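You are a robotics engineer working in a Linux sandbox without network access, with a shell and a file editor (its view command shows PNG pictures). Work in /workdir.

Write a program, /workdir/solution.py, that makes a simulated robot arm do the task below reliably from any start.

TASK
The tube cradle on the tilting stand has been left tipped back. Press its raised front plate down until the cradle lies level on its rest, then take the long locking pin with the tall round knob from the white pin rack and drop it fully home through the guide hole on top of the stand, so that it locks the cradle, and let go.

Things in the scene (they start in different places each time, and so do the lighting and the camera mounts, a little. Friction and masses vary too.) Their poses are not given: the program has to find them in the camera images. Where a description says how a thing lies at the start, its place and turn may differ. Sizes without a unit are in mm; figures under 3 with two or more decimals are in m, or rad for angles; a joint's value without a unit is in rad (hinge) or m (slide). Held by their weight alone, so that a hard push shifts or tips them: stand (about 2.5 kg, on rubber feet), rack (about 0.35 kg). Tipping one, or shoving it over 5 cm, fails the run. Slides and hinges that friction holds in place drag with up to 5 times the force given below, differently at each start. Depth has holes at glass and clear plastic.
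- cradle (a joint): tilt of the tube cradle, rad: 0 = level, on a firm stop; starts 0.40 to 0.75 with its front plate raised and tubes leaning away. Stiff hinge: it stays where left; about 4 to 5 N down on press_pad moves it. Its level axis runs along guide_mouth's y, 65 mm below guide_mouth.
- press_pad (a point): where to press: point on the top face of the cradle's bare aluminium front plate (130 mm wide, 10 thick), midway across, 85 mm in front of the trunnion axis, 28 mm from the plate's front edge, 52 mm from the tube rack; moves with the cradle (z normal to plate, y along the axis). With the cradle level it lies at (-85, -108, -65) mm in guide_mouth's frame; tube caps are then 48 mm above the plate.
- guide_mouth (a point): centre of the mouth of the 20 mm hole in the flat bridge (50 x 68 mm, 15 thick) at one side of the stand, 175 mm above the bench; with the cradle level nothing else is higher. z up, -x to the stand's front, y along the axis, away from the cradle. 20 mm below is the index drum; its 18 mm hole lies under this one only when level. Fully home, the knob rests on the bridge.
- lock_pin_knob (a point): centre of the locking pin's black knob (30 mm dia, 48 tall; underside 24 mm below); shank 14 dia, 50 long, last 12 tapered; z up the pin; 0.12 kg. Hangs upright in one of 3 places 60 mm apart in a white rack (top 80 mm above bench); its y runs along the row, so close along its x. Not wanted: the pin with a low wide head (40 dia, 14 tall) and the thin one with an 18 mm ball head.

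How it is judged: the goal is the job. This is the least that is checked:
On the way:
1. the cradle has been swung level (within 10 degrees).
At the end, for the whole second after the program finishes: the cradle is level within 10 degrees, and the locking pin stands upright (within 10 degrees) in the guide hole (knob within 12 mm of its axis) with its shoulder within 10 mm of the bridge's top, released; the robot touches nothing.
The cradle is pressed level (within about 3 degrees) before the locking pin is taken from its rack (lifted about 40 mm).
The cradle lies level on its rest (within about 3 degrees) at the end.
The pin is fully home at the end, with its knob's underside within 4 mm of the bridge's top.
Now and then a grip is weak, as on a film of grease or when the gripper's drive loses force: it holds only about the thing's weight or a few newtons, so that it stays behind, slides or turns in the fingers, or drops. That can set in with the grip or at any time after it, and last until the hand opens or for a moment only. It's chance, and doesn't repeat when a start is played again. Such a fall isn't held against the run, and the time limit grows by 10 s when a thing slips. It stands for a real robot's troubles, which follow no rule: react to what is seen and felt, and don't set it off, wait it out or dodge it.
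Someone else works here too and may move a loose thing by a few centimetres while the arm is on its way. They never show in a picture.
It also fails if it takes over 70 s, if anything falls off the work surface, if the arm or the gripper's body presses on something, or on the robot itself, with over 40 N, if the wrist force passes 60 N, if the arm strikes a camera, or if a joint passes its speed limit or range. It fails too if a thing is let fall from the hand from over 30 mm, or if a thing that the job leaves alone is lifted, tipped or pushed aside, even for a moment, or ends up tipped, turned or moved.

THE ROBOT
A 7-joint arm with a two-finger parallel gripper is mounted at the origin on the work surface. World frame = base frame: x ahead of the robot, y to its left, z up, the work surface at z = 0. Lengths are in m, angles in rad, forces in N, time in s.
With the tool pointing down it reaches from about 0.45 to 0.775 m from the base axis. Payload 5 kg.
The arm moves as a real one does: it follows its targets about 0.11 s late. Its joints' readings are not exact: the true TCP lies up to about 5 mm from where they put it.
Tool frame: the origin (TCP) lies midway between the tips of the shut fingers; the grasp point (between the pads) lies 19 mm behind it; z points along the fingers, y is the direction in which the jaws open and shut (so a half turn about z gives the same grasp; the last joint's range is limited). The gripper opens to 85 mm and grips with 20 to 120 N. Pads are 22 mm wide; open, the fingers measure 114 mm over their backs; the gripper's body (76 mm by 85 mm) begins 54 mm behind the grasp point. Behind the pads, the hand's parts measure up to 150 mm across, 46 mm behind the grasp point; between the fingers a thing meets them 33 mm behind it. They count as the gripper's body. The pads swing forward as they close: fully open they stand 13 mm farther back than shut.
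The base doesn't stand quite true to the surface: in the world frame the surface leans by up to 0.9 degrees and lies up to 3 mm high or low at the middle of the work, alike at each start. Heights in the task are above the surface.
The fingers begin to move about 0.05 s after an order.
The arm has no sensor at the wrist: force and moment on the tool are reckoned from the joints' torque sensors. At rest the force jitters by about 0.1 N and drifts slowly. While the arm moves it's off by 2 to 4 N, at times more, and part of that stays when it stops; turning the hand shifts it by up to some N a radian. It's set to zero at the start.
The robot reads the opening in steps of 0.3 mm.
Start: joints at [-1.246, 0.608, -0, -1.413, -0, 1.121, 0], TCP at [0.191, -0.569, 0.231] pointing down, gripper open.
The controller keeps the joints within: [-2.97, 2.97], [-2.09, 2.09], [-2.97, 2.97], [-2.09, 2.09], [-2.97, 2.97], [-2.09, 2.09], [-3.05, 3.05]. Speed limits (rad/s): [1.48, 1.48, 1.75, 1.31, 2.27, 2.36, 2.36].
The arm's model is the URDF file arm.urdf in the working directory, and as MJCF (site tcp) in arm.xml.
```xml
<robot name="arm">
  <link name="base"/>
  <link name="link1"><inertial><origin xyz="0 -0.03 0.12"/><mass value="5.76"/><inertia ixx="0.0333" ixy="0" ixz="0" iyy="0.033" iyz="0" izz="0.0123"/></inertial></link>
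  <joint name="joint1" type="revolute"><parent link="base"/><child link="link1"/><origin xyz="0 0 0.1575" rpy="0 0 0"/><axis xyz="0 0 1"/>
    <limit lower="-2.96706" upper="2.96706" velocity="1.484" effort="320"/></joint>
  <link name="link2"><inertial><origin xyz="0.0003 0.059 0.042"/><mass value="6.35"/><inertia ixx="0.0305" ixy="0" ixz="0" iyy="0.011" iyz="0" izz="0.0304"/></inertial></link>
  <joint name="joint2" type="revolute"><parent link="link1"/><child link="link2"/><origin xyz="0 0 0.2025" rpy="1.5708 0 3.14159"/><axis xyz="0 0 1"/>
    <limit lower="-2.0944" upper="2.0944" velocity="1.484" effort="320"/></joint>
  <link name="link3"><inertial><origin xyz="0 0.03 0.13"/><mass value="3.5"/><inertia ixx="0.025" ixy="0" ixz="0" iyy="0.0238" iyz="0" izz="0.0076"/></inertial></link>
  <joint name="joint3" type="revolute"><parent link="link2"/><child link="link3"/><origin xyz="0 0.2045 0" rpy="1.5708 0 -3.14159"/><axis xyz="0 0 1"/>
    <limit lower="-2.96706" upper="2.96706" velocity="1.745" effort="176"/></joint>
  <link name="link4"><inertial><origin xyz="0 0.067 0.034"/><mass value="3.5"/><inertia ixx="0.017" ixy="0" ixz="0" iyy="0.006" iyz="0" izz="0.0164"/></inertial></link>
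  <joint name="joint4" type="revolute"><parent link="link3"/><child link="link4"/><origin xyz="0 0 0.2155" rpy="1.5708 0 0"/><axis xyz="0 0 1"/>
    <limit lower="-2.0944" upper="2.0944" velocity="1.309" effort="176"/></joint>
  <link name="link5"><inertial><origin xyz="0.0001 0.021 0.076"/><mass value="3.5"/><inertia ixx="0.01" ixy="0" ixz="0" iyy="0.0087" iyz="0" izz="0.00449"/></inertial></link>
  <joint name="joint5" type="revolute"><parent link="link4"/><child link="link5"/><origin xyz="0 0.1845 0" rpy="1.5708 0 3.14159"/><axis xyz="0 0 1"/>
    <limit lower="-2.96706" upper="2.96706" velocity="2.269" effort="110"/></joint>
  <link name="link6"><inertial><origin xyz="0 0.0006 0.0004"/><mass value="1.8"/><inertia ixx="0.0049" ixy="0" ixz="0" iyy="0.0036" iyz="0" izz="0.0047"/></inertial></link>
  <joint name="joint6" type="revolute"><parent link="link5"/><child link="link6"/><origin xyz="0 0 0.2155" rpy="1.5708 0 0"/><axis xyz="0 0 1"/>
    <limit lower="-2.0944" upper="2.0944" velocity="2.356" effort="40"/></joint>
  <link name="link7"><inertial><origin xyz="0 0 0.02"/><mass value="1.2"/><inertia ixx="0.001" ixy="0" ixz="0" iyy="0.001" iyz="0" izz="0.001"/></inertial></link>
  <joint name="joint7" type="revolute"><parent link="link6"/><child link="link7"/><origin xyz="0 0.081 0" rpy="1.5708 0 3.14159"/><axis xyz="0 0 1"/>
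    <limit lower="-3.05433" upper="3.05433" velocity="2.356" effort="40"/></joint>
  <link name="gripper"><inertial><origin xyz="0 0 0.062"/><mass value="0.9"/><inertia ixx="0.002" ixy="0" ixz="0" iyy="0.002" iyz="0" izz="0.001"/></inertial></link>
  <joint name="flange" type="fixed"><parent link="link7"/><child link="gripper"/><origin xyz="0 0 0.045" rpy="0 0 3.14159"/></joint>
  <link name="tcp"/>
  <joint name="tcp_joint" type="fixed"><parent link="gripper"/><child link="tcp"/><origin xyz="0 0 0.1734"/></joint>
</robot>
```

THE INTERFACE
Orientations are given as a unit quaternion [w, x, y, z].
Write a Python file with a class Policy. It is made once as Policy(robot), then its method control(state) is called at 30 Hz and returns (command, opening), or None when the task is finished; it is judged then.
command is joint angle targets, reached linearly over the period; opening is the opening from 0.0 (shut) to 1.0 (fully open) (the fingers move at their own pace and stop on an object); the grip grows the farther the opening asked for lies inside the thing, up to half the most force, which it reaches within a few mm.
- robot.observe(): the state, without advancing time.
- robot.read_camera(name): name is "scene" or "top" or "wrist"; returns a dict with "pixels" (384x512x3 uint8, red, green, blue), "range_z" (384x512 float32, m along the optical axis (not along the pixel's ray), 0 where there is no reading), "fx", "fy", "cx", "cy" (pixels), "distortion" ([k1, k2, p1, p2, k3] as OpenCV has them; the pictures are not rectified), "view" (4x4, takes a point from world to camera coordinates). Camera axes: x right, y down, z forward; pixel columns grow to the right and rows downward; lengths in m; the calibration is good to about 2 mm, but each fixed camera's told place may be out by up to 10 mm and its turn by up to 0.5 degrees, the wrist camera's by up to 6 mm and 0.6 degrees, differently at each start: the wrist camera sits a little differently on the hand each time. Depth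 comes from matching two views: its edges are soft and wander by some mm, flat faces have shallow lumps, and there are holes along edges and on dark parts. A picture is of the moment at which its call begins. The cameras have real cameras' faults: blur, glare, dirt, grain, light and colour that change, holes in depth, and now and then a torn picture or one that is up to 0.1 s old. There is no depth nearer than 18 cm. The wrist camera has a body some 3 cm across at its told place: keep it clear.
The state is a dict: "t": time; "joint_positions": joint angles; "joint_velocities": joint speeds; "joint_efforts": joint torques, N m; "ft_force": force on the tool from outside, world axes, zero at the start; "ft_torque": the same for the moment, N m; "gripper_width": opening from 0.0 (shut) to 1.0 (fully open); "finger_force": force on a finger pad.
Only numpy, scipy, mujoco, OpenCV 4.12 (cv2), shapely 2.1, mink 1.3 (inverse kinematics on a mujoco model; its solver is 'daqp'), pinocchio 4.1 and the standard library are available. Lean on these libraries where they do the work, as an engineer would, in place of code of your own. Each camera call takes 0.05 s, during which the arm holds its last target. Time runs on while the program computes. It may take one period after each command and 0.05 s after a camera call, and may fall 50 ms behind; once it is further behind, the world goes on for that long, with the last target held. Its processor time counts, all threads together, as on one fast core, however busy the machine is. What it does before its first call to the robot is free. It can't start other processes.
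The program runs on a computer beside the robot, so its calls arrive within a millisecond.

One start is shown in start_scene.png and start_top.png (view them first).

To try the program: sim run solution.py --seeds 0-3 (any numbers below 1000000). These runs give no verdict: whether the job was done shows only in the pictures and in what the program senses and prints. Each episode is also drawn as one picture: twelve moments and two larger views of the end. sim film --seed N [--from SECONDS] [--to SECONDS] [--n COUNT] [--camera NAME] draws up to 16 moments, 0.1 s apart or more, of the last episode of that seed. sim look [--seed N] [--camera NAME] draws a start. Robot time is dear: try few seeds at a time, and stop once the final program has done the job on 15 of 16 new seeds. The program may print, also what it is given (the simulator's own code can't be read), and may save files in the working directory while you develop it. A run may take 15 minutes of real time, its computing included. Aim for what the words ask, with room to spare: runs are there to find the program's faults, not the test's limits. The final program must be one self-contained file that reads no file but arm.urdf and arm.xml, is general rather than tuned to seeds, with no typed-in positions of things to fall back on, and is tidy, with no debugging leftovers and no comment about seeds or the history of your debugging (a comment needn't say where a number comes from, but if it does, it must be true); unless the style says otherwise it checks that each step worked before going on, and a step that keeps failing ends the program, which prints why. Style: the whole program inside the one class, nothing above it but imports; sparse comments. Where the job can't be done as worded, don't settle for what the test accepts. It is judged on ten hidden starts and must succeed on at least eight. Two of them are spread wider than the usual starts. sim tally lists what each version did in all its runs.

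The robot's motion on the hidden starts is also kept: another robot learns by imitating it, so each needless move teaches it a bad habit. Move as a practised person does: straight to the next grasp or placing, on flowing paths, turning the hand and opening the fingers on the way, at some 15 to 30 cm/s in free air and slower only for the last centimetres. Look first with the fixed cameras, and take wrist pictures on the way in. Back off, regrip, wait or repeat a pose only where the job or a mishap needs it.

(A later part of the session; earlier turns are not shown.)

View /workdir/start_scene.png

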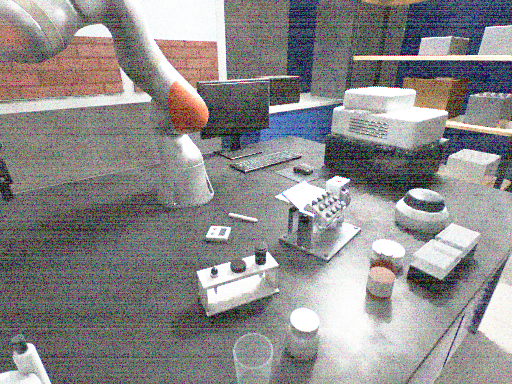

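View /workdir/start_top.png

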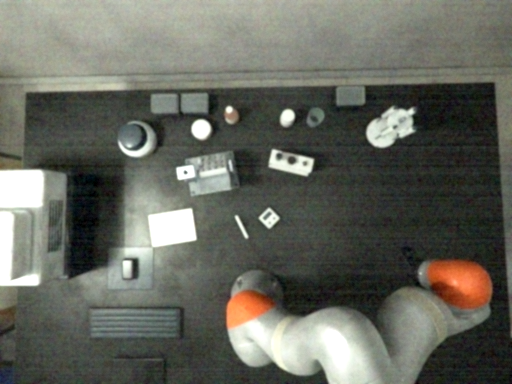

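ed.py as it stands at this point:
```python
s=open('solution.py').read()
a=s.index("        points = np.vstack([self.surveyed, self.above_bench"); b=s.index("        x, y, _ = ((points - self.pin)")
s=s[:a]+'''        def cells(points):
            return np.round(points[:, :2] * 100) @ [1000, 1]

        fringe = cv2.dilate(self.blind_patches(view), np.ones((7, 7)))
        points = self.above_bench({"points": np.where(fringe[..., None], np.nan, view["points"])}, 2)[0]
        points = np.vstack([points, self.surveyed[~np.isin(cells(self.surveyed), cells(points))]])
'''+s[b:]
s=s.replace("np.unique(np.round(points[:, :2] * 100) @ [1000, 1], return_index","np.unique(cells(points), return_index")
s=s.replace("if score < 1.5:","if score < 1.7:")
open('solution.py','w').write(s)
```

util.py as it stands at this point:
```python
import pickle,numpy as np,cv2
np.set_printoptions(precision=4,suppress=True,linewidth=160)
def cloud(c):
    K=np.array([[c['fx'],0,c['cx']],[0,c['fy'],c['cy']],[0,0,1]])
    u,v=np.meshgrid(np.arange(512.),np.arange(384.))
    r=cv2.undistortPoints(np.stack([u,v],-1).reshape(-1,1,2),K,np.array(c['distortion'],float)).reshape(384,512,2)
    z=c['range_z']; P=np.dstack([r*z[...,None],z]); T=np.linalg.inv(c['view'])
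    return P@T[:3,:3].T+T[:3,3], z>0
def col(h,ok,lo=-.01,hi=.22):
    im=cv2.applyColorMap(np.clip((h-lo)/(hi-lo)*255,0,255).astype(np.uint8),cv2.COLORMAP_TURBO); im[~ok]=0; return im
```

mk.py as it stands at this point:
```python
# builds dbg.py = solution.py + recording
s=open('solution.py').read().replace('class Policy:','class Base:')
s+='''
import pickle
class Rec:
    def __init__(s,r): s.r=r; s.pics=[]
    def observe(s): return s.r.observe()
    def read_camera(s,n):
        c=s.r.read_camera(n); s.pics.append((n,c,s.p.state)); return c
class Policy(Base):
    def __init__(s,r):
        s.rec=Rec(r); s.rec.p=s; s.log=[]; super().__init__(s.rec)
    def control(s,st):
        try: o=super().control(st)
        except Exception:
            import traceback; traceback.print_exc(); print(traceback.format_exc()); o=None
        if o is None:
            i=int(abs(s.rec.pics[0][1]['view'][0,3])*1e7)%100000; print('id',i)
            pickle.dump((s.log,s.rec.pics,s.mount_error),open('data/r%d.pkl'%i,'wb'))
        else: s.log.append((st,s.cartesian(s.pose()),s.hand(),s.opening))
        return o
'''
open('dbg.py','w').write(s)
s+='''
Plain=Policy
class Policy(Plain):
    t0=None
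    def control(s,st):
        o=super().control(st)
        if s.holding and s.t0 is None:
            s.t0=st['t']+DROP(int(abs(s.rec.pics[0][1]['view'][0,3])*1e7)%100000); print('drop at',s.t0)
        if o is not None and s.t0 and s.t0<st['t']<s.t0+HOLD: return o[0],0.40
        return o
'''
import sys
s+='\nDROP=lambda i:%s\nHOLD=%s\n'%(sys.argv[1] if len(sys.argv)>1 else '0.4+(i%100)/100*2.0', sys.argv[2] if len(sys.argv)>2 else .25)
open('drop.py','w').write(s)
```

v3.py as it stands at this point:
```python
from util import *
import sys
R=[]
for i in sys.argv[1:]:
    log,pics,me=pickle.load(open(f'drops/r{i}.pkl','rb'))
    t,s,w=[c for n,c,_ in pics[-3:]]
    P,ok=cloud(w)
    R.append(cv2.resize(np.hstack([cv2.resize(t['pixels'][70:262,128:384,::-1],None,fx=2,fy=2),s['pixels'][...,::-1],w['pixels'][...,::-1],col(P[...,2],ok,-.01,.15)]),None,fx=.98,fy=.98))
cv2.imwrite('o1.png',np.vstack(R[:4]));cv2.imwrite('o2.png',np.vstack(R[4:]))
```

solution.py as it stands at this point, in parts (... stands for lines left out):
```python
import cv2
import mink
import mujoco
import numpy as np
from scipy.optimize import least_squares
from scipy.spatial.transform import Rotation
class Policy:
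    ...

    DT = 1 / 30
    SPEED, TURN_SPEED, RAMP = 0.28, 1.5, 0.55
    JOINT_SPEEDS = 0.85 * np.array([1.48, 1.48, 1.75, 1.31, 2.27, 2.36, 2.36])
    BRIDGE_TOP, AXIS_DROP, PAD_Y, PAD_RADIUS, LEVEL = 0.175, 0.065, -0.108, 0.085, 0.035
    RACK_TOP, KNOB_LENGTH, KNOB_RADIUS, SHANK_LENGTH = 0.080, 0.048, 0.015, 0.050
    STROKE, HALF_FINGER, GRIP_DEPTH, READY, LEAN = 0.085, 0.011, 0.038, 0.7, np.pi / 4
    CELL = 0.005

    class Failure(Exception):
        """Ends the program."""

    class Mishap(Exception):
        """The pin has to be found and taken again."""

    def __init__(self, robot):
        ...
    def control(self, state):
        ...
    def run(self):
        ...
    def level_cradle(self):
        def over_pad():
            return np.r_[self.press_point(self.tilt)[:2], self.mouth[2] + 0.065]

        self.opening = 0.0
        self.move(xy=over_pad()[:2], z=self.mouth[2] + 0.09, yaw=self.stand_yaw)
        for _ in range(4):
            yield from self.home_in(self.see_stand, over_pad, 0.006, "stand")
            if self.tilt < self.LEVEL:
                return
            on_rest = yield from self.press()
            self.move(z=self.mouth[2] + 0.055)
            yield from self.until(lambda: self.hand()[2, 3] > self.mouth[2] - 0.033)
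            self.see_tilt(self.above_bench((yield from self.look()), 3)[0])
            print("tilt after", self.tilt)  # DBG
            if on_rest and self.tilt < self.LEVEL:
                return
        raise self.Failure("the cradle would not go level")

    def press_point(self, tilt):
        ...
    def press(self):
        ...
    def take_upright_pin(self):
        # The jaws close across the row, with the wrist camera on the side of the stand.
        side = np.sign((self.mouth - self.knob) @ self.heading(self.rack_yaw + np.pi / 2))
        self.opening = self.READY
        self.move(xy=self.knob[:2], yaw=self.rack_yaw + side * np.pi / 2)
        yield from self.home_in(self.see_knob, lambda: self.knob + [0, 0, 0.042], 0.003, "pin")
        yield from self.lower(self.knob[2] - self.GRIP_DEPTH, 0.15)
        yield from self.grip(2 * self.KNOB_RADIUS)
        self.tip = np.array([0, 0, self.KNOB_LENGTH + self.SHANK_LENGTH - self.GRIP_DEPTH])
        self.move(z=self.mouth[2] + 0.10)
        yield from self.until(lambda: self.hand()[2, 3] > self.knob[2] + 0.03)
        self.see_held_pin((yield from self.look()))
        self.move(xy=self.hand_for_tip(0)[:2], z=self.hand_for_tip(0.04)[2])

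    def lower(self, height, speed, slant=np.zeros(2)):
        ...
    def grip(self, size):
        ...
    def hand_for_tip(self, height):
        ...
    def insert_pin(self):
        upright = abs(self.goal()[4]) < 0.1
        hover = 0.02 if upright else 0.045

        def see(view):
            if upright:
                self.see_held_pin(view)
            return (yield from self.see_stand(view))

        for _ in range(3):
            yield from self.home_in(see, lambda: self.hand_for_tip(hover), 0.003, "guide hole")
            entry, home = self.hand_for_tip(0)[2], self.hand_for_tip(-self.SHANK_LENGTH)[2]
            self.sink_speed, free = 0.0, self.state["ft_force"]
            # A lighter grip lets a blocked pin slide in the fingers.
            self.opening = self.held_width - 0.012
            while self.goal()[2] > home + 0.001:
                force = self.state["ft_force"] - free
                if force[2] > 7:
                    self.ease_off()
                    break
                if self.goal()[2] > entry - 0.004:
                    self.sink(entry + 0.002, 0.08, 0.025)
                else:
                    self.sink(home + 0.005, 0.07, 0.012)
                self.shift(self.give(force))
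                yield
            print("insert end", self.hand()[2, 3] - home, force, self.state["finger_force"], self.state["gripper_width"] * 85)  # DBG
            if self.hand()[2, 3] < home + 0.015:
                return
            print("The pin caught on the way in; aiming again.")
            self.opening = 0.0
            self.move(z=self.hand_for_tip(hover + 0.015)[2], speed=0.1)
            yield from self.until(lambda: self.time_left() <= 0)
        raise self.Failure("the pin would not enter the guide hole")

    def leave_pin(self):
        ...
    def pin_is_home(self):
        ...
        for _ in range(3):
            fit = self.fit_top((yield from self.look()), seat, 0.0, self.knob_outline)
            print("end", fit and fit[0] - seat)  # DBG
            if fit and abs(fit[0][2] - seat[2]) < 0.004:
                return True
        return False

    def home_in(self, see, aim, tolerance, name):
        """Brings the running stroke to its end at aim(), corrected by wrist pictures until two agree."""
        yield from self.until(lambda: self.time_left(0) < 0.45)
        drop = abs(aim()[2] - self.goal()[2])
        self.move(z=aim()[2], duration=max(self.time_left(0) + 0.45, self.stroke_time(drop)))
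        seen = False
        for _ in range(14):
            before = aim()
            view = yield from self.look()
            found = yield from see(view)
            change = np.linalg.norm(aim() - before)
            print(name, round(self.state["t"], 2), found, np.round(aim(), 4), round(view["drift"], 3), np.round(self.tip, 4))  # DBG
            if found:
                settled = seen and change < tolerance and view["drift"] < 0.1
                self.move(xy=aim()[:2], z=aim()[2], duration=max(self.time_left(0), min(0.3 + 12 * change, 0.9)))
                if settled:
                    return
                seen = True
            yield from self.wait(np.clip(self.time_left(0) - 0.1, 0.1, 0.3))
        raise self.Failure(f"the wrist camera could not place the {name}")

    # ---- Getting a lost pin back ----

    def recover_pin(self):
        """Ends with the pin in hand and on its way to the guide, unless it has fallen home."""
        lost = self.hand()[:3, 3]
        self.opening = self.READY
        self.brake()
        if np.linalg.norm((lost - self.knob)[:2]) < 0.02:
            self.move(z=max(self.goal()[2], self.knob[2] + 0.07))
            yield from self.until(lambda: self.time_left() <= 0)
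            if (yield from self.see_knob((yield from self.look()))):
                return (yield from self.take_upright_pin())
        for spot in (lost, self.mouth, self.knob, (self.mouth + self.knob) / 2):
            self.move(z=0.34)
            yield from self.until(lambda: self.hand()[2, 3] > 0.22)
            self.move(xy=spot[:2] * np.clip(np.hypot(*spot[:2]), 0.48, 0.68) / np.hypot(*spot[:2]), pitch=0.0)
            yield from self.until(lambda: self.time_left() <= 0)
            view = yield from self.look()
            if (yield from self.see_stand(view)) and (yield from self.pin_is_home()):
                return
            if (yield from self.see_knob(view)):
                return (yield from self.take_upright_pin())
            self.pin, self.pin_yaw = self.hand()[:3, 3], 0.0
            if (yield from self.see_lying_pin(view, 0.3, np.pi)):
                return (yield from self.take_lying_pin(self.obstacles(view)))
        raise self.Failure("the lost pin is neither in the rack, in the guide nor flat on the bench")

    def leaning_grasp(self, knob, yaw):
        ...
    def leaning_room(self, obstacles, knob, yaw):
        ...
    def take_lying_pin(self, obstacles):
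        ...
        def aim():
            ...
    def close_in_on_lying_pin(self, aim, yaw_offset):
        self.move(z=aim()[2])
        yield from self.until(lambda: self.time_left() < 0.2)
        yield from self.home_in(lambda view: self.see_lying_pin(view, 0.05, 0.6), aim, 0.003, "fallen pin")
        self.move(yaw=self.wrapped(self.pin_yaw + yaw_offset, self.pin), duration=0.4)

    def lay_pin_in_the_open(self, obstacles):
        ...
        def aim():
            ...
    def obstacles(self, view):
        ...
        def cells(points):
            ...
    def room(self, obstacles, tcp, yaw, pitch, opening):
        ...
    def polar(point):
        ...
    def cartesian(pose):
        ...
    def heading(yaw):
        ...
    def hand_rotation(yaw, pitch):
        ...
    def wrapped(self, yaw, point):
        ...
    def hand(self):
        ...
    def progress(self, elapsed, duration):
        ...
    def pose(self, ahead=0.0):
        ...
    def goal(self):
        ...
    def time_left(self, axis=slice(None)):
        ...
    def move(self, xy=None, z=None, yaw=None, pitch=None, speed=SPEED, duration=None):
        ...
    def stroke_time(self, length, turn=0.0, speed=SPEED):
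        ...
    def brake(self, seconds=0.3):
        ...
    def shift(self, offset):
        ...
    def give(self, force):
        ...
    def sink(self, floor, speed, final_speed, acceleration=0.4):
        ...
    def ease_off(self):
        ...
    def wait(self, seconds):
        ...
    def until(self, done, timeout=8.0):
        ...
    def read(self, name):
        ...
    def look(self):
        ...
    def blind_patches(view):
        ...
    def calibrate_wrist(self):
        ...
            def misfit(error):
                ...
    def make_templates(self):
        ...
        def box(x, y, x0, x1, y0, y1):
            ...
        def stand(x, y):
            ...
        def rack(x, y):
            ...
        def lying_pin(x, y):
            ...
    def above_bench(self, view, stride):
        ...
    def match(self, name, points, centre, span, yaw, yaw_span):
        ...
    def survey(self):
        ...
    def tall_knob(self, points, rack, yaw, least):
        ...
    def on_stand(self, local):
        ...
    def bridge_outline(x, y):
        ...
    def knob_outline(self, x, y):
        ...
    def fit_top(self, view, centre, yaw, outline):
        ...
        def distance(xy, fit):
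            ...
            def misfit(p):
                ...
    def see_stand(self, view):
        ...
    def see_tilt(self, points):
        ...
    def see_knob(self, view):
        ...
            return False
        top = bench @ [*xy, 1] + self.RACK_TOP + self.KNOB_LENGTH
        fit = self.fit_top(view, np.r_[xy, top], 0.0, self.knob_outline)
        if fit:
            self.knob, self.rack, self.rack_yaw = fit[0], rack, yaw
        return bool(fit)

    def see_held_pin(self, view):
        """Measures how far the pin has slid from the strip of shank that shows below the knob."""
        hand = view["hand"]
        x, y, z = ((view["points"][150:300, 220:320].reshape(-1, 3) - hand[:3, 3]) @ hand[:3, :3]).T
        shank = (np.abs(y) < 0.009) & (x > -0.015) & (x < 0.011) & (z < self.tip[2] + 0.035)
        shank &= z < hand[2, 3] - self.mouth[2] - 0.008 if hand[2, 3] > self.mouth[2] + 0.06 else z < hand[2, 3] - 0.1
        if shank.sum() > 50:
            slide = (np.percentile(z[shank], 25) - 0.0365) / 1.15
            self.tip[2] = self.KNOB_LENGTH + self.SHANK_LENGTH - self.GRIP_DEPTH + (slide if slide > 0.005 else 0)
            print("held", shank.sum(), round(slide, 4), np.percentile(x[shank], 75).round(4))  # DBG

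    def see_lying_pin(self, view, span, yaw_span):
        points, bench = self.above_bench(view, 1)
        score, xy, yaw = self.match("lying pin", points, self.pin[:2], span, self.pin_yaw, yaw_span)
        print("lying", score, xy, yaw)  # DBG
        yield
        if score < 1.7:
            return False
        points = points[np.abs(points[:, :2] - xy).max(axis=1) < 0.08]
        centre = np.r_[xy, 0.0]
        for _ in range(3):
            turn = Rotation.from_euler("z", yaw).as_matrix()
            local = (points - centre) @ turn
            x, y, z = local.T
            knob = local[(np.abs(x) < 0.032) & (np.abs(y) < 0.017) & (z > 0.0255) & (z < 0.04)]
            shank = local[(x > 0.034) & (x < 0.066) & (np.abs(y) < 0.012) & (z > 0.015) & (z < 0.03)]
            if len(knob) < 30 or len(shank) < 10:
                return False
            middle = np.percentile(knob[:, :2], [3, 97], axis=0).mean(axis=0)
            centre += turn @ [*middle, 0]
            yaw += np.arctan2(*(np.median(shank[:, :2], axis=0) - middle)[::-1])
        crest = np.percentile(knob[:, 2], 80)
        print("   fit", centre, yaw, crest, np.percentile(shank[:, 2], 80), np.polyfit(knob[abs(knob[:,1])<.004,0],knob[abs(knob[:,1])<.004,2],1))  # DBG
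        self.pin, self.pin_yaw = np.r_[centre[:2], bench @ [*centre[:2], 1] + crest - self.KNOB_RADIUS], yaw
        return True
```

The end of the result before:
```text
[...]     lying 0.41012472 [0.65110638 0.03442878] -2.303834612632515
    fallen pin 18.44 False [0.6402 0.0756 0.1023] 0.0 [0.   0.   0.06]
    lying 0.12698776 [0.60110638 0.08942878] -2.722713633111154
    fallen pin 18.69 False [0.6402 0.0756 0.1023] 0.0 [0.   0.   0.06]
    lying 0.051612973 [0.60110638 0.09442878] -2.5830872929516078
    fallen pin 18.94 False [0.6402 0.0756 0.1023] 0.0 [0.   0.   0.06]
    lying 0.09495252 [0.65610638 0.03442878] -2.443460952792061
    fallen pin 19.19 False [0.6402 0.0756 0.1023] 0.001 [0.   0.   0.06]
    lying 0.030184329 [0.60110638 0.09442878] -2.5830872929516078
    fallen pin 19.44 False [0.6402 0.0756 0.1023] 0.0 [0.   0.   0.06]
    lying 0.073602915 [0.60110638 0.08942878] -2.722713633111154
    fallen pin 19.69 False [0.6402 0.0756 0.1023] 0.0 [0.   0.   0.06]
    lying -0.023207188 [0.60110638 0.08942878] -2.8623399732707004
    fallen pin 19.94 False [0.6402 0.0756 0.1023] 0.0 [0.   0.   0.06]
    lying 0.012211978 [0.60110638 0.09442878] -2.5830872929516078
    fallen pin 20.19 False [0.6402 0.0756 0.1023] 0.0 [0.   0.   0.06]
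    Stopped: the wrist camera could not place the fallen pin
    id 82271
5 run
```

```bash
cd /workdir; sim film --seed 5 --from 11.2 --to 19 --n 16 --camera scene; sim film --seed 6 --from 14 --to 37 --n 16 --camera scene
```

```text
picture: /workdir/pics/part_2_5.png
picture: /workdir/pics/part_3_6.png
```

View /workdir/pics/part_2_5.png

View /workdir/pics/part_3_6.png

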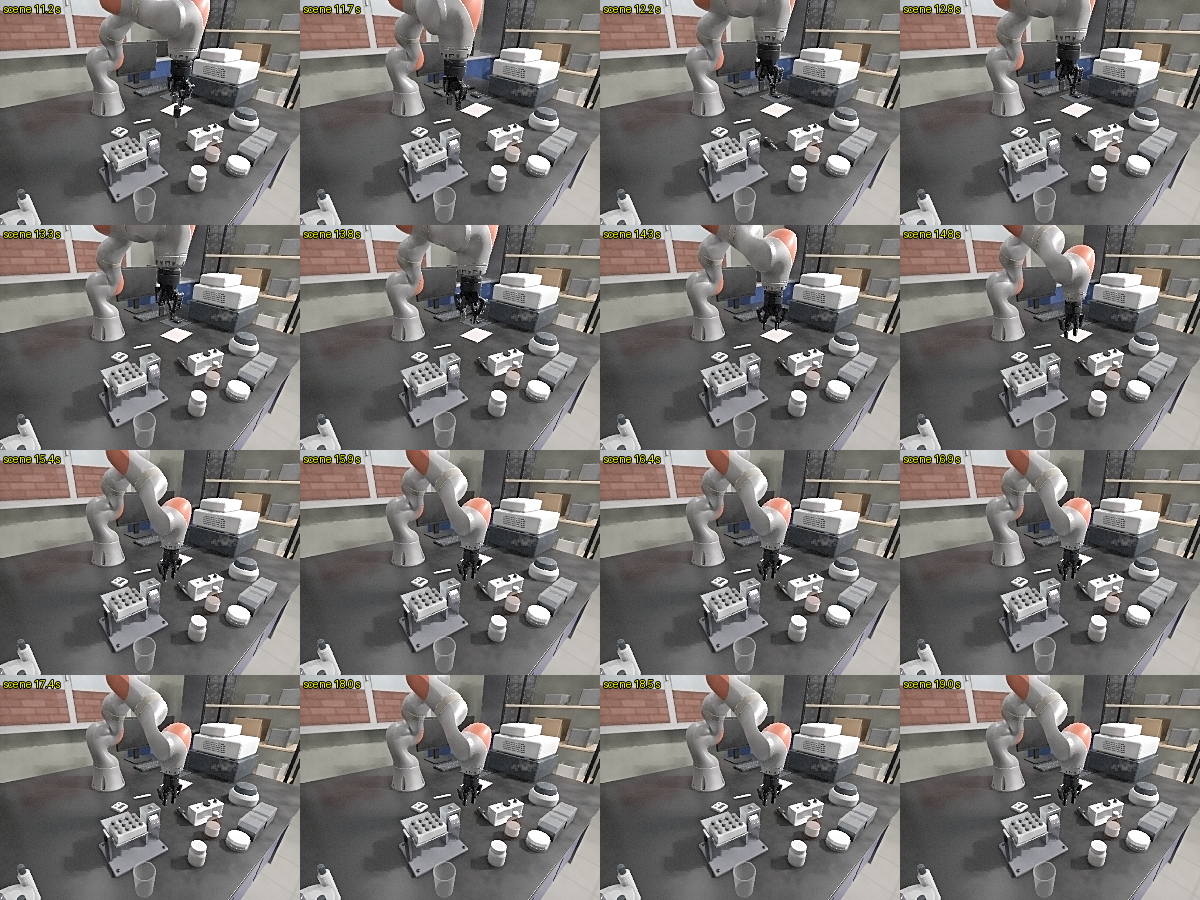

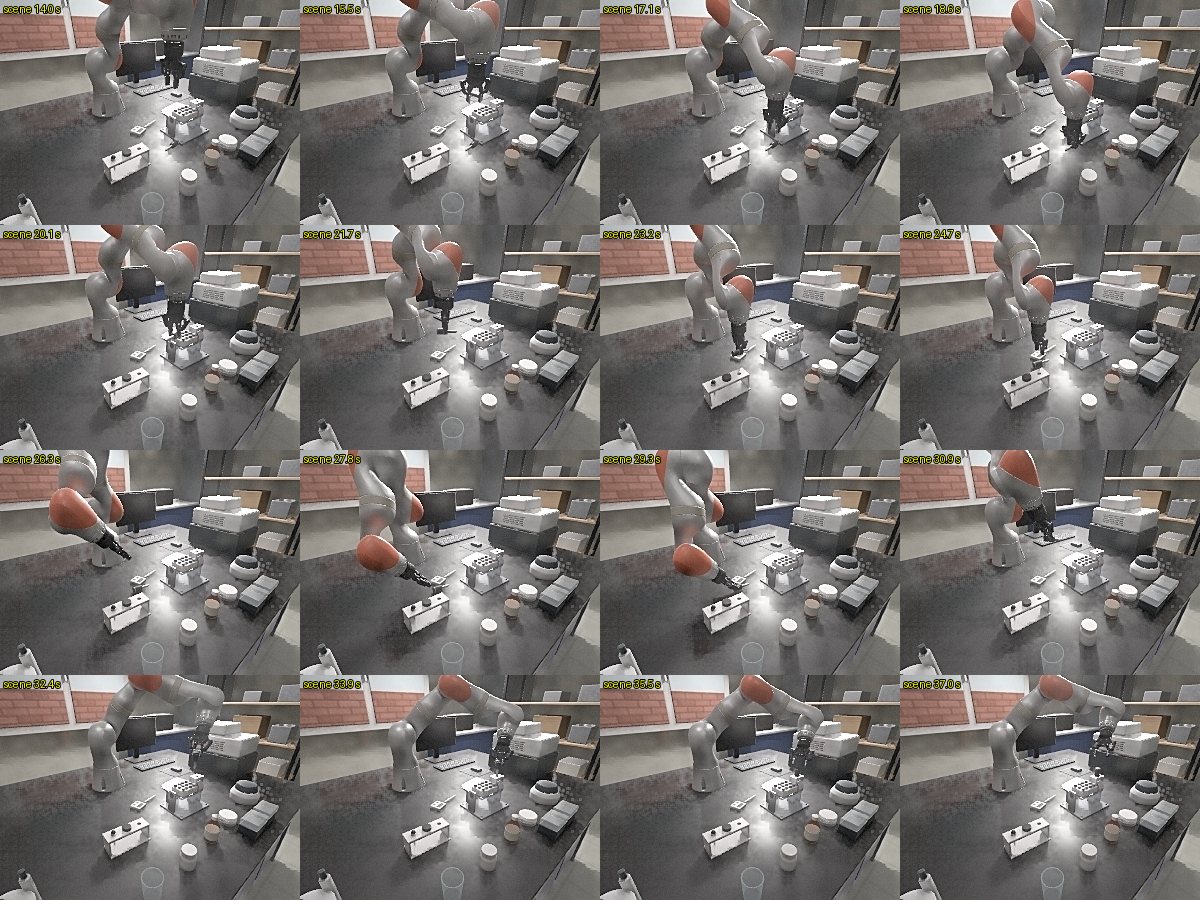

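```bash
cd /workdir; cat > ed.py <<'E'
s=open('solution.py').read()
def rep(a,b):
    global s
    assert s.count(a)==1,(s.count(a),a); s=s.replace(a,b)
def between(a,b,new):
    global s
    i=s.index(a); j=s.index(b,i); s=s[:i]+new+s[j:]
between("    def home_in(","    # ---- Getting a lost",'''    def home_in(self, see, aim, tolerance, trouble):
        """Brings the running stroke to its end at aim(), corrected by wrist pictures until two agree."""
        yield from self.until(lambda: self.time_left(0) < 0.45)
        drop = abs(aim()[2] - self.goal()[2])
        self.move(z=aim()[2], duration=max(self.time_left(0) + 0.45, self.stroke_time(drop)))
        seen, misses = False, 0
        for _ in range(12):
            before = aim()
            view = yield from self.look()
            found = yield from see(view)
            print(str(trouble)[:12], round(self.state["t"], 2), found, np.round(aim(), 4), round(view["drift"], 3), np.round(self.tip, 4))  # DBG
            misses = 0 if found else misses + 1
            if found:
                way = np.linalg.norm(aim() - self.cartesian(self.goal()))
                self.move(xy=aim()[:2], z=aim()[2], duration=max(self.time_left(0), min(0.3 + 12 * way, 0.9)))
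                if seen and np.linalg.norm(aim() - before) < tolerance and view["drift"] < 0.1:
                    return
                seen = True
            elif misses == 3:
                self.move(z=aim()[2] + 0.05)
            yield from self.wait(np.clip(self.time_left(0) - 0.1, 0.1, 0.3))
        raise trouble

''')
rep('0.006, "stand")','0.006, self.Failure("the stand was lost from sight"))')
rep('''lambda: self.knob + [0, 0, 0.042], 0.003, "pin")''','''lambda: self.knob + [0, 0, 0.042], 0.003,
                                self.Mishap("the pin was not seen in the rack"))''')
rep('''0.003, "guide hole")''','''0.003,
                                    self.Failure("the guide hole was lost from sight"))''')
rep('''0.003, "fallen pin")''','''0.003,
                                self.Mishap("the fallen pin was lost from sight"))''')
rep('''            if (yield from self.see_lying_pin(view, 0.3, np.pi)):
                return (yield from self.take_lying_pin(self.obstacles(view)))
''','''            for _ in range(12):
                before, view = self.pin, (yield from self.look())
                if not (yield from self.see_lying_pin(view, 0.3, np.pi)):
                    break
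                if np.linalg.norm(self.pin - before) < 0.003:
                    return (yield from self.take_lying_pin(self.obstacles(view)))
                yield from self.wait(0.2)  # it may still be rolling
''')
rep("for spot in (lost, self.mouth, self.knob, (self.mouth + self.knob) / 2):","for spot in (lost, (self.mouth + self.knob) / 2, self.mouth, self.knob):")
rep("""self.see_stand(view)) and (yield from self.pin_is_home()):""","""self.see_stand(view)) and (yield from self.pin_is_home()):""")
between("    def see_held_pin(","    def see_lying_pin",'''    def see_held_pin(self, view, floor):
        """Measures how the pin has slid or turned from the strip of shank that shows below the knob."""
        hand, points = view["hand"], view["points"][150:300, 220:320].reshape(-1, 3)
        x, y, z = ((points[points[:, 2] > floor + 0.008] - hand[:3, 3]) @ hand[:3, :3]).T
        shank = (np.abs(y) < 0.009) & (np.abs(x) < 0.012) & (z < 0.1)
        if shank.sum() > 50:
            slide = (np.percentile(z[shank], 25) - 0.037) / 1.15
            swing = (np.percentile(x[shank], 75) - 0.005) * 1.3
            self.tip = np.array([swing * (abs(swing) > 0.003), 0.0, self.UPRIGHT_TIP + slide * (slide > 0.005)])
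            print("held", shank.sum(), round(slide, 4), round(swing, 4))  # DBG

''')
rep("    CELL = 0.005\n","    UPRIGHT_TIP = KNOB_LENGTH + SHANK_LENGTH - GRIP_DEPTH\n    CELL = 0.005\n")
rep("np.array([0, 0, self.KNOB_LENGTH + self.SHANK_LENGTH - self.GRIP_DEPTH])","np.array([0, 0, self.UPRIGHT_TIP])")
rep("self.see_held_pin((yield from self.look()))","self.see_held_pin((yield from self.look()), self.knob[2] - self.KNOB_LENGTH)")
rep("self.see_held_pin(view)\n","self.see_held_pin(view, self.mouth[2])\n")
rep("            self.opening = self.held_width - 0.012\n","            self.opening = self.held_width - 0.012\n")
rep('''                if force[2] > 7:
''','''                if self.state["finger_force"] > 30:
                    self.opening += 0.0015
                print(round(self.opening * 85, 2), round(self.state["finger_force"]), end="; ")  # DBG
                if force[2] > 7:
''')
open('solution.py','w').write(s)
E
python ed.py; python mk.py; sim run drop.py --seeds 5,10 | grep -v -E "survey|mount|drawn|printed|the stand|press|tilt|holds|fit"; sed -i 's/return o\[0\],0.40/return o[0],0.37/' mk.py; python mk.py '0.9+(i%100)/100' 0.075; sim run drop.py --seeds 16,17 | grep -v -E "survey|mount|drawn|printed|the stand|press|tilt|holds|fit"
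```

```text
seed 5: ran (38.67 s, 0.1 s of it while the program computed)
  peaks (forces smoothed over 0.04 s; joint_speed as a share of its limit): {'wrist_N': 19.28, 'joint_speed': 0.85}
    the pin was  7.75 True [0.6811 0.1471 0.176 ] 0.267 [0. 0. 0.]
    the pin was  8.2 True [0.6795 0.1476 0.1762] 0.006 [0. 0. 0.]
    grip 28.474004683840747 58.65807051415686
    drop at 11.0267
    held 127 0.0 0.0004
    At 11.4 s the pin slipped out of the fingers.
    end None
    end None
    end None
    lying 1.8209345 [0.7781452  0.06364781] 3.001966313430247
    lying 1.489401 [0.77235236 0.06260383] 2.5830872929516078
    end None
    end None
    end None
    lying 2.6426268 [0.7825406  0.05860971] 2.5830872929516078
    lying 2.4025345 [0.781822  0.0584081] 2.5830872929516078
    lying 2.6642857 [0.78764548 0.06263838] 2.5830872929516078
    the fallen p 17.57 True [0.734  0.0916 0.1024] 0.001 [0.   0.   0.06]
    lying 2.6642857 [0.78366863 0.06567435] 2.5830872929516078
    the fallen p 17.98 True [0.7337 0.0919 0.1023] 0.025 [0.   0.   0.06]
    grip 11.27096018735363 59.33804343600059
    lying 2.943662 [0.57348723 0.08167412] -1.4660765716752369
    the fallen p 28.67 True [0.5647 0.1357 0.071 ] 0.0 [0.   0.   0.06]
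    lying 2.9718308 [0.57194568 0.08422293] -1.4660765716752369
    the fallen p 29.05 True [0.5643 0.1353 0.071 ] 0.015 [0.   0.   0.06]
    grip 27.584192037470725 58.85755855590105
    the guide ho 33.87 True [ 0.643  -0.1383  0.2947] 0.112 [0.05   0.     0.0458]
    the guide ho 34.25 True [ 0.6426 -0.1389  0.2944] 0.036 [0.05   0.     0.0458]
    26.69 59; 26.82 59; 26.95 59; 27.07 59; 27.2 59; 27.33 59; 27.46 59; 27.58 59; 27.71 57; 27.84 53; 27.97 50; 28.09 46; 28.22 43; 28.35 40; 28.48 36; 28.6 33; 28.6 29; 28.6 26; 28.6 25; 28.6 25; 28.6 25; 28.6 25; 28.6 25; 28.6 25; 28.6 25; 28.6 25; 28.6 25; 28.6 25; 28.6 25; 28.6 25; 28.6 25; 28.6 25; 28.6 25; 28.6 25; 28.6 25; 28.6 25; 28.6 25; 28.6 25; 28.6 25; 28.6 25; 28.6 25; 28.6 25; 28.6 25; 28.6 25; 28.6 25; 28.6 25; 28.6 25; 28.6 25; 28.6 25; 28.6 25; 28.6 25; 28.6 25; 28.6 25; 28.6 25; 28.6 25; 28.6 25; 28.6 25; 28.6 25; 28.6 25; 28.6 25; insert end 0.0021337701122612907 [1.59515467 1.07474843 0.22896887] 24.716626033186913 28.77060889929742
    end [-1.01331612e-03 -3.61060167e-03 -9.58214998e-05]
    id 38958
seed 10: ran (40.07 s, 0.12 s of it while the program computed)
  peaks (forces smoothed over 0.04 s; joint_speed as a share of its limit): {'wrist_N': 25.02, 'joint_speed': 0.85}
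    the pin was  9.77 True [ 0.4874 -0.1135  0.1767] 0.2 [0. 0. 0.]
    the pin was  10.18 True [ 0.4865 -0.1144  0.1766] 0.022 [0. 0. 0.]
    grip 28.474004683840747 58.208157643675804
    drop at 13.27
    held 170 0.0004 -0.0015
    At 13.7 s the pin slipped out of the fingers.
    lying 2.7350228 [0.64724554 0.05246454] -2.5830872929516078
    lying 2.7569125 [0.66401862 0.02787462] -2.5830872929516078
    lying 2.7926269 [0.67127744 0.00774781] -2.5830872929516078
    lying 2.7642853 [ 0.68109575 -0.00737839] -2.5830872929516078
    lying 2.7426267 [ 0.68122455 -0.01590727] -2.5830872929516078
    lying 2.6104393 [ 0.68438497 -0.01773301] -2.5830872929516078
    lying 2.8732395 [ 0.69587346 -0.01942403] -2.722713633111154
    the fallen p 19.07 True [ 0.6915 -0.0173  0.1024] 0.003 [-0.    0.    0.06]
    lying 2.857143 [ 0.68649096 -0.01729506] -2.5830872929516078
    the fallen p 19.48 True [ 0.6917 -0.0174  0.1022] 0.028 [-0.    0.    0.06]
    grip 27.880796252927396 58.79934959113598
    lying 3.0 [0.63920017 0.03198667] 1.6057029118347832
    the fallen p 30.07 True [ 0.6397 -0.0137  0.0718] 0.001 [-0.    0.    0.06]
    lying 3.0 [0.637503  0.0333065] 1.6057029118347832
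    the fallen p 30.45 True [ 0.6398 -0.0141  0.0717] 0.011 [-0.    0.    0.06]
    grip 27.584192037470725 58.83941994281486
    the guide ho 35.23 True [0.5521 0.3567 0.2909] 0.154 [0.05   0.     0.0458]
    the guide ho 35.65 True [0.5515 0.3573 0.2908] 0.041 [0.05   0.     0.0458]
    26.69 59; 26.82 59; 26.95 59; 27.07 59; 27.2 59; 27.33 59; 27.46 59; 27.58 59; 27.71 56; 27.84 52; 27.97 49; 28.09 45; 28.22 42; 28.35 39; 28.48 35; 28.6 32; 28.6 29; 28.6 25; 28.6 24; 28.6 24; 28.6 24; 28.6 24; 28.6 24; 28.6 24; 28.6 24; 28.6 24; 28.6 24; 28.6 24; 28.6 24; 28.6 24; 28.6 24; 28.6 24; 28.6 24; 28.6 24; 28.6 24; 28.6 24; 28.6 24; 28.6 24; 28.6 24; 28.6 24; 28.6 24; 28.6 24; 28.6 24; 28.6 24; 28.6 24; 28.6 24; 28.6 24; 28.6 24; 28.6 24; 28.6 24; 28.6 24; 28.6 24; 28.6 24; 28.6 24; 28.6 24; 28.6 24; 28.6 24; 28.6 24; 28.6 24; 28.6 24; insert end 0.0020623487377572913 [-2.47277456  0.40728828 -0.31424414] 24.171332269906998 28.77060889929742
    end [-0.00298766  0.00325403 -0.00070067]
    id 82271
2 run
seed 16: ran (16.54 s, 0.16 s of it while the program computed)
  peaks (forces smoothed over 0.04 s; joint_speed as a share of its limit): {'wrist_N': 33.51, 'joint_speed': 0.58}; upsets: ['stand was moved 20 mm at 2.6 s']
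    the pin was  7.72 True [0.6244 0.207  0.1723] 0.279 [0. 0. 0.]
    the pin was  8.18 True [0.6236 0.2072 0.1724] 0.058 [0. 0. 0.]
    grip 28.474004683840747 58.6023710668087
    drop at 10.831700000000001
    held 182 0.0001 0.0023
    held 102 0.0091 0.0046
    the guide ho 11.74 True [ 0.6527 -0.1367  0.2697] 0.27 [0.0046 0.     0.0691]
    held 148 0.0142 0.0034
    the guide ho 12.19 True [ 0.6528 -0.1384  0.275 ] 0.013 [0.0034 0.     0.0742]
    held 127 0.0102 0.0043
    the guide ho 12.61 True [ 0.6528 -0.1378  0.271 ] 0.008 [0.0043 0.     0.0702]
    held 135 0.0115 0.004
    the guide ho 12.99 True [ 0.6527 -0.138   0.2723] 0.003 [0.004  0.     0.0715]
    27.58 59; 27.71 59; 27.84 59; 27.96 59; 28.09 59; 28.22 43; 28.35 36; 28.47 32; 28.47 29; 28.47 26; 28.47 26; 28.47 25; 28.47 25; 28.47 25; 28.47 25; 28.47 25; 28.47 25; 28.47 25; 28.47 25; 28.47 25; 28.47 25; 28.47 25; 28.47 25; 28.47 25; 28.47 25; 28.47 25; 28.47 25; 28.47 26; 28.47 26; 28.47 26; 28.47 26; 28.47 26; 28.47 26; 28.47 26; 28.47 26; 28.47 26; 28.47 26; 28.47 26; 28.47 27; insert end 0.011383287176474133 [-1.42530855 -3.20396841  9.01085937] 26.887078201398253 28.474004683840747
    end [-4.41158879e-04  1.60997464e-03 -8.40123296e-05]
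    id 53349
seed 17: ran (21.64 s, 0.11 s of it while the program computed)
  peaks (forces smoothed over 0.04 s; joint_speed as a share of its limit): {'wrist_N': 46.57, 'joint_speed': 0.66}
    the pin was  9.43 True [ 0.5357 -0.1361  0.1764] 0.249 [0. 0. 0.]
    the pin was  9.88 True [ 0.535  -0.1367  0.1764] 0.059 [0. 0. 0.]
    grip 28.474004683840747 58.38968139141798
    drop at 12.3417
    held 125 0.0018 -0.0001
    held 94 0.0035 0.0033
    the guide ho 14.04 True [0.5949 0.3701 0.2585] 0.294 [0.0033 0.     0.06  ]
    held 126 0.0057 0.0022
    the guide ho 14.39 True [0.5944 0.3742 0.2643] 0.068 [0.     0.     0.0657]
    held 89 0.0026 0.0035
    the guide ho 14.84 True [0.5942 0.3707 0.2589] 0.017 [0.0035 0.     0.06  ]
    held 102 0.0025 0.0035
    the guide ho 15.26 True [0.5944 0.3707 0.2587] 0.015 [0.0035 0.     0.06  ]
    27.58 59; 27.71 59; 27.84 46; 27.96 39; 28.09 36; 28.22 33; 28.35 31; 28.35 28; 28.35 25; 28.35 25; 28.35 25; 28.35 25; 28.35 25; 28.35 25; 28.35 25; 28.35 25; 28.35 25; 28.35 25; 28.35 25; 28.35 25; 28.35 25; 28.35 25; 28.35 25; 28.35 25; 28.35 25; 28.35 25; 28.35 25; 28.35 25; 28.35 25; 28.35 25; 28.35 25; 28.35 25; 28.35 25; 28.35 29; insert end 0.022922238455279298 [-3.8101413   5.22661532 52.82976531] 28.62694443203509 28.474004683840747
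    The pin caught on the way in; aiming again.
    held 140 0.0094 0.0032
    the guide ho 17.68 True [0.5943 0.3709 0.2682] 0.0 [0.0032 0.     0.0694]
    held 117 0.007 0.0037
    the guide ho 18.12 True [0.5943 0.3706 0.2658] 0.001 [0.0037 0.     0.067 ]
    27.58 59; 27.71 59; 27.84 59; 27.96 59; 28.09 44; 28.22 37; 28.35 33; 28.47 31; 28.47 28; 28.47 25; 28.47 24; 28.47 24; 28.47 24; 28.47 24; 28.47 24; 28.47 24; 28.47 24; 28.47 24; 28.47 24; 28.47 24; 28.47 24; 28.47 24; 28.47 24; 28.47 24; 28.47 24; 28.47 24; 28.47 24; 28.47 24; 28.47 24; 28.47 24; 28.47 24; 28.47 24; 28.47 24; 28.47 24; 28.47 24; 28.47 24; 28.47 25; 28.47 28; insert end 0.014092839923999706 [-8.79080544  4.29698144 52.75468553] 28.1171265989542 28.474004683840747
    end [-0.00071543 -0.00058261  0.00011884]
    id 85330
2 run
```

```bash
cd /workdir; cp data/r53349.pkl data/r85330.pkl drops/; cat > t5.py <<'E'
from solution import *
from util import col
import pickle,sys
class R:
    def read_camera(s,n): return s.c
r=R();P=Policy(r);rows=[]
for i in (53349,85330):
    log,pics,P.mount_error=pickle.load(open(f'drops/r{i}.pkl','rb'));A=[];B=[]
    for n,c,s in [p for p in pics if p[0]=='wrist' and .3<p[2]['gripper_width']<.36][:5]:
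        r.c=c;P.state=s;v=P.read('wrist');T=P.hand()
        L=(v['points'][150:300,220:320].reshape(-1,3)-T[:3,3])@T[:3,:3]*1000
        L=L[(L[:,2]<110)&(abs(L[:,1])<9)&(abs(L[:,0])<30)]
        im=np.full((440,400,3),255,np.uint8)
        for z in range(0,110,10): cv2.line(im,(0,z*4),(400,z*4),(220,220,220)); cv2.putText(im,str(z),(0,z*4),0,.4,(0,0,0))
        for x in (-7,0,7,15): cv2.line(im,(200+x*4,0),(200+x*4,440),(200,200,200))
        for x,y,z in L: cv2.circle(im,(int(200+x*4),int(z*4)),1,(0,0,255) if abs(y)<3 else (255,0,0),-1)
        B.append(im);A.append(cv2.resize(np.hstack([c['pixels'][190:350,235:305,::-1],col(c['range_z'],c['range_z']>0,.17,.26)[190:350,235:305]]),(400,457),interpolation=0))
    rows+=[np.hstack(A),np.hstack(B)]
cv2.imwrite('o1.png',np.vstack(rows))
E
python t5.py
```

View /workdir/o1.png

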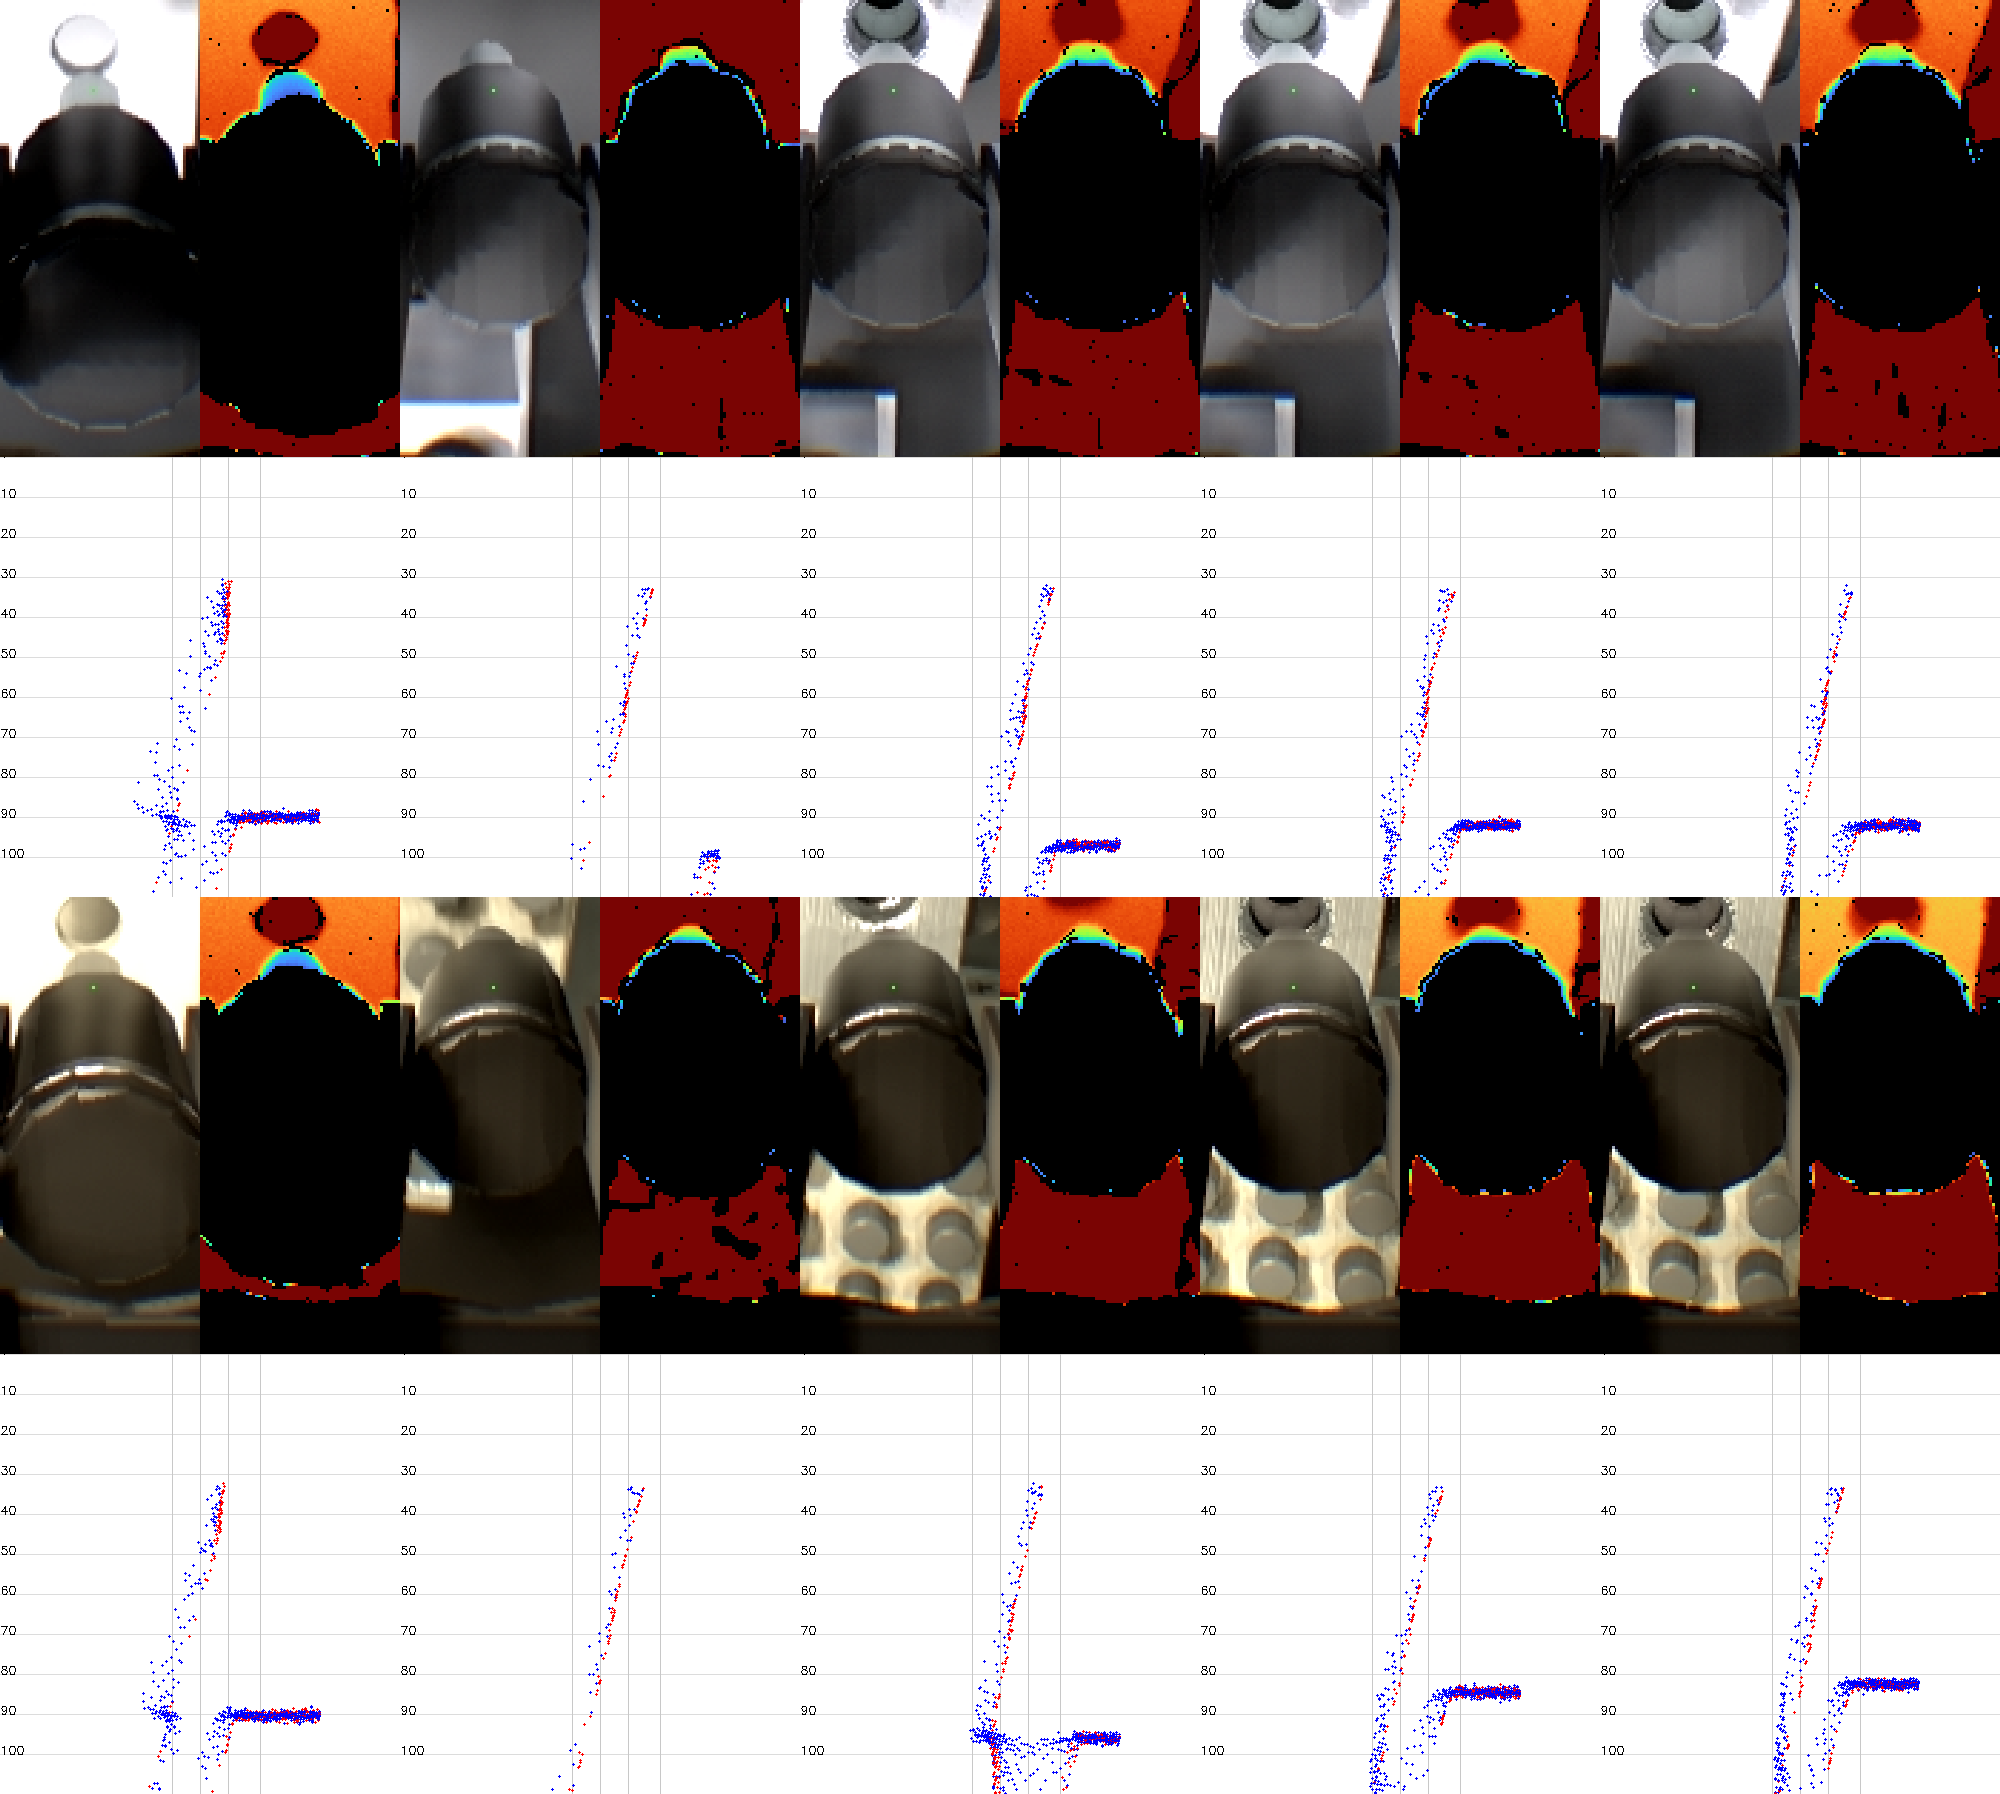

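```bash
cd /workdir; cat > ed.py <<'E'
s=open('solution.py').read()
def rep(a,b):
    global s
    assert s.count(a)==1,(s.count(a),a); s=s.replace(a,b)
def between(a,b,new):
    global s
    i=s.index(a); j=s.index(b,i); s=s[:i]+new+s[j:]
between("    def see_held_pin(","    def see_lying_pin",'''    def see_held_pin(self, view):
        """Measures how far the pin has slid from the gap that shows between the knob's far rim and the palm."""
        mount = np.linalg.inv(view["hand"]) @ view["camera"]
        lit = cv2.morphologyEx((view["depth"] > 0).astype(np.uint8), cv2.MORPH_OPEN, np.ones((3, 3)))
        rays = self.rays["wrist"][240:][lit[240:] > 0] @ mount[:3, :3].T
        _, y, z = (mount[:3, 3] + rays * (-self.KNOB_RADIUS - mount[0, 3]) / rays[:, :1]).T
        gap = z[(np.abs(y) < 0.004) & (z < 0.005)]
        if len(gap) > 20:
            slide = np.percentile(gap, 98) + self.GRIP_DEPTH + 0.001
            self.tip[2] = self.UPRIGHT_TIP + (slide if slide > 0.004 else 0.0)
            print("held", len(gap), round(slide, 4))  # DBG

''')
rep("self.see_held_pin((yield from self.look()), self.knob[2] - self.KNOB_LENGTH)","self.see_held_pin((yield from self.look()))")
rep("self.see_held_pin(view, self.mouth[2])\n","self.see_held_pin(view)\n")
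rep('''                print(round(self.opening * 85, 2), round(self.state["finger_force"]), end="; ")  # DBG
''','')
rep('self.state["finger_force"] > 30:','self.state["finger_force"] > 22:')
rep("self.opening = self.held_width - 0.012","self.opening = self.held_width - 0.004")
open('solution.py','w').write(s)
E
python ed.py; cat > t6.py <<'E'
from solution import *
import pickle,glob,io,contextlib
class R:
    def read_camera(s,n): return s.c
r=R();P=Policy(r)
for f in sorted(glob.glob('data/r[0-9]*.pkl')):
    log,pics,P.mount_error=pickle.load(open(f,'rb'));o=io.StringIO()
    with contextlib.redirect_stdout(o):
      for n,c,s in [p for p in pics if p[0]=='wrist' and .33<p[2]['gripper_width']<.34 and p[2]['finger_force']>10][:5]:
        r.c=c;P.state=s;P.see_held_pin(P.read('wrist'));print(end='|')
    print(f,o.getvalue().replace('\n','').replace('held',''))
E
python t6.py
```

```text
data/r1222.pkl  109 -0.0001| 87 -0.0006| 96 -0.0011| 74 -0.0012|
data/r14408.pkl  97 0.0005| 117 0.0017| 80 0.0005| 114 0.0009| 116 0.0005|
data/r17650.pkl  128 0.0005| 126 0.0005| 152 0.0005| 131 0.0007|
data/r29297.pkl  164 0.0001| 146 -0.0004| 226 0.0019| 226 0.0025| 251 0.0025|
data/r38958.pkl |
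data/r42113.pkl  117 0.0011| 114 0.0011| 121 0.0014| 117 0.0017| 129 0.0013|
data/r43459.pkl  279 0.0042| 260 0.0036| 257 0.0036| 252 0.0036|
data/r44346.pkl  110 0.0023|
data/r53349.pkl  172 0.0|
data/r56245.pkl  226 0.0017|
data/r56513.pkl ||||
data/r7110.pkl 
data/r7364.pkl  70 -0.0004| 53 0.0007| 39 0.0002| 54 0.0007|
data/r78938.pkl  100 0.0007|
data/r82271.pkl  54 0.0007|
data/r83777.pkl  143 0.0005|
data/r85330.pkl  99 0.0009|
data/r91332.pkl  193 0.0012| 153 0.0012| 135 0.0001| 148 0.0012| 160 0.0012|
```

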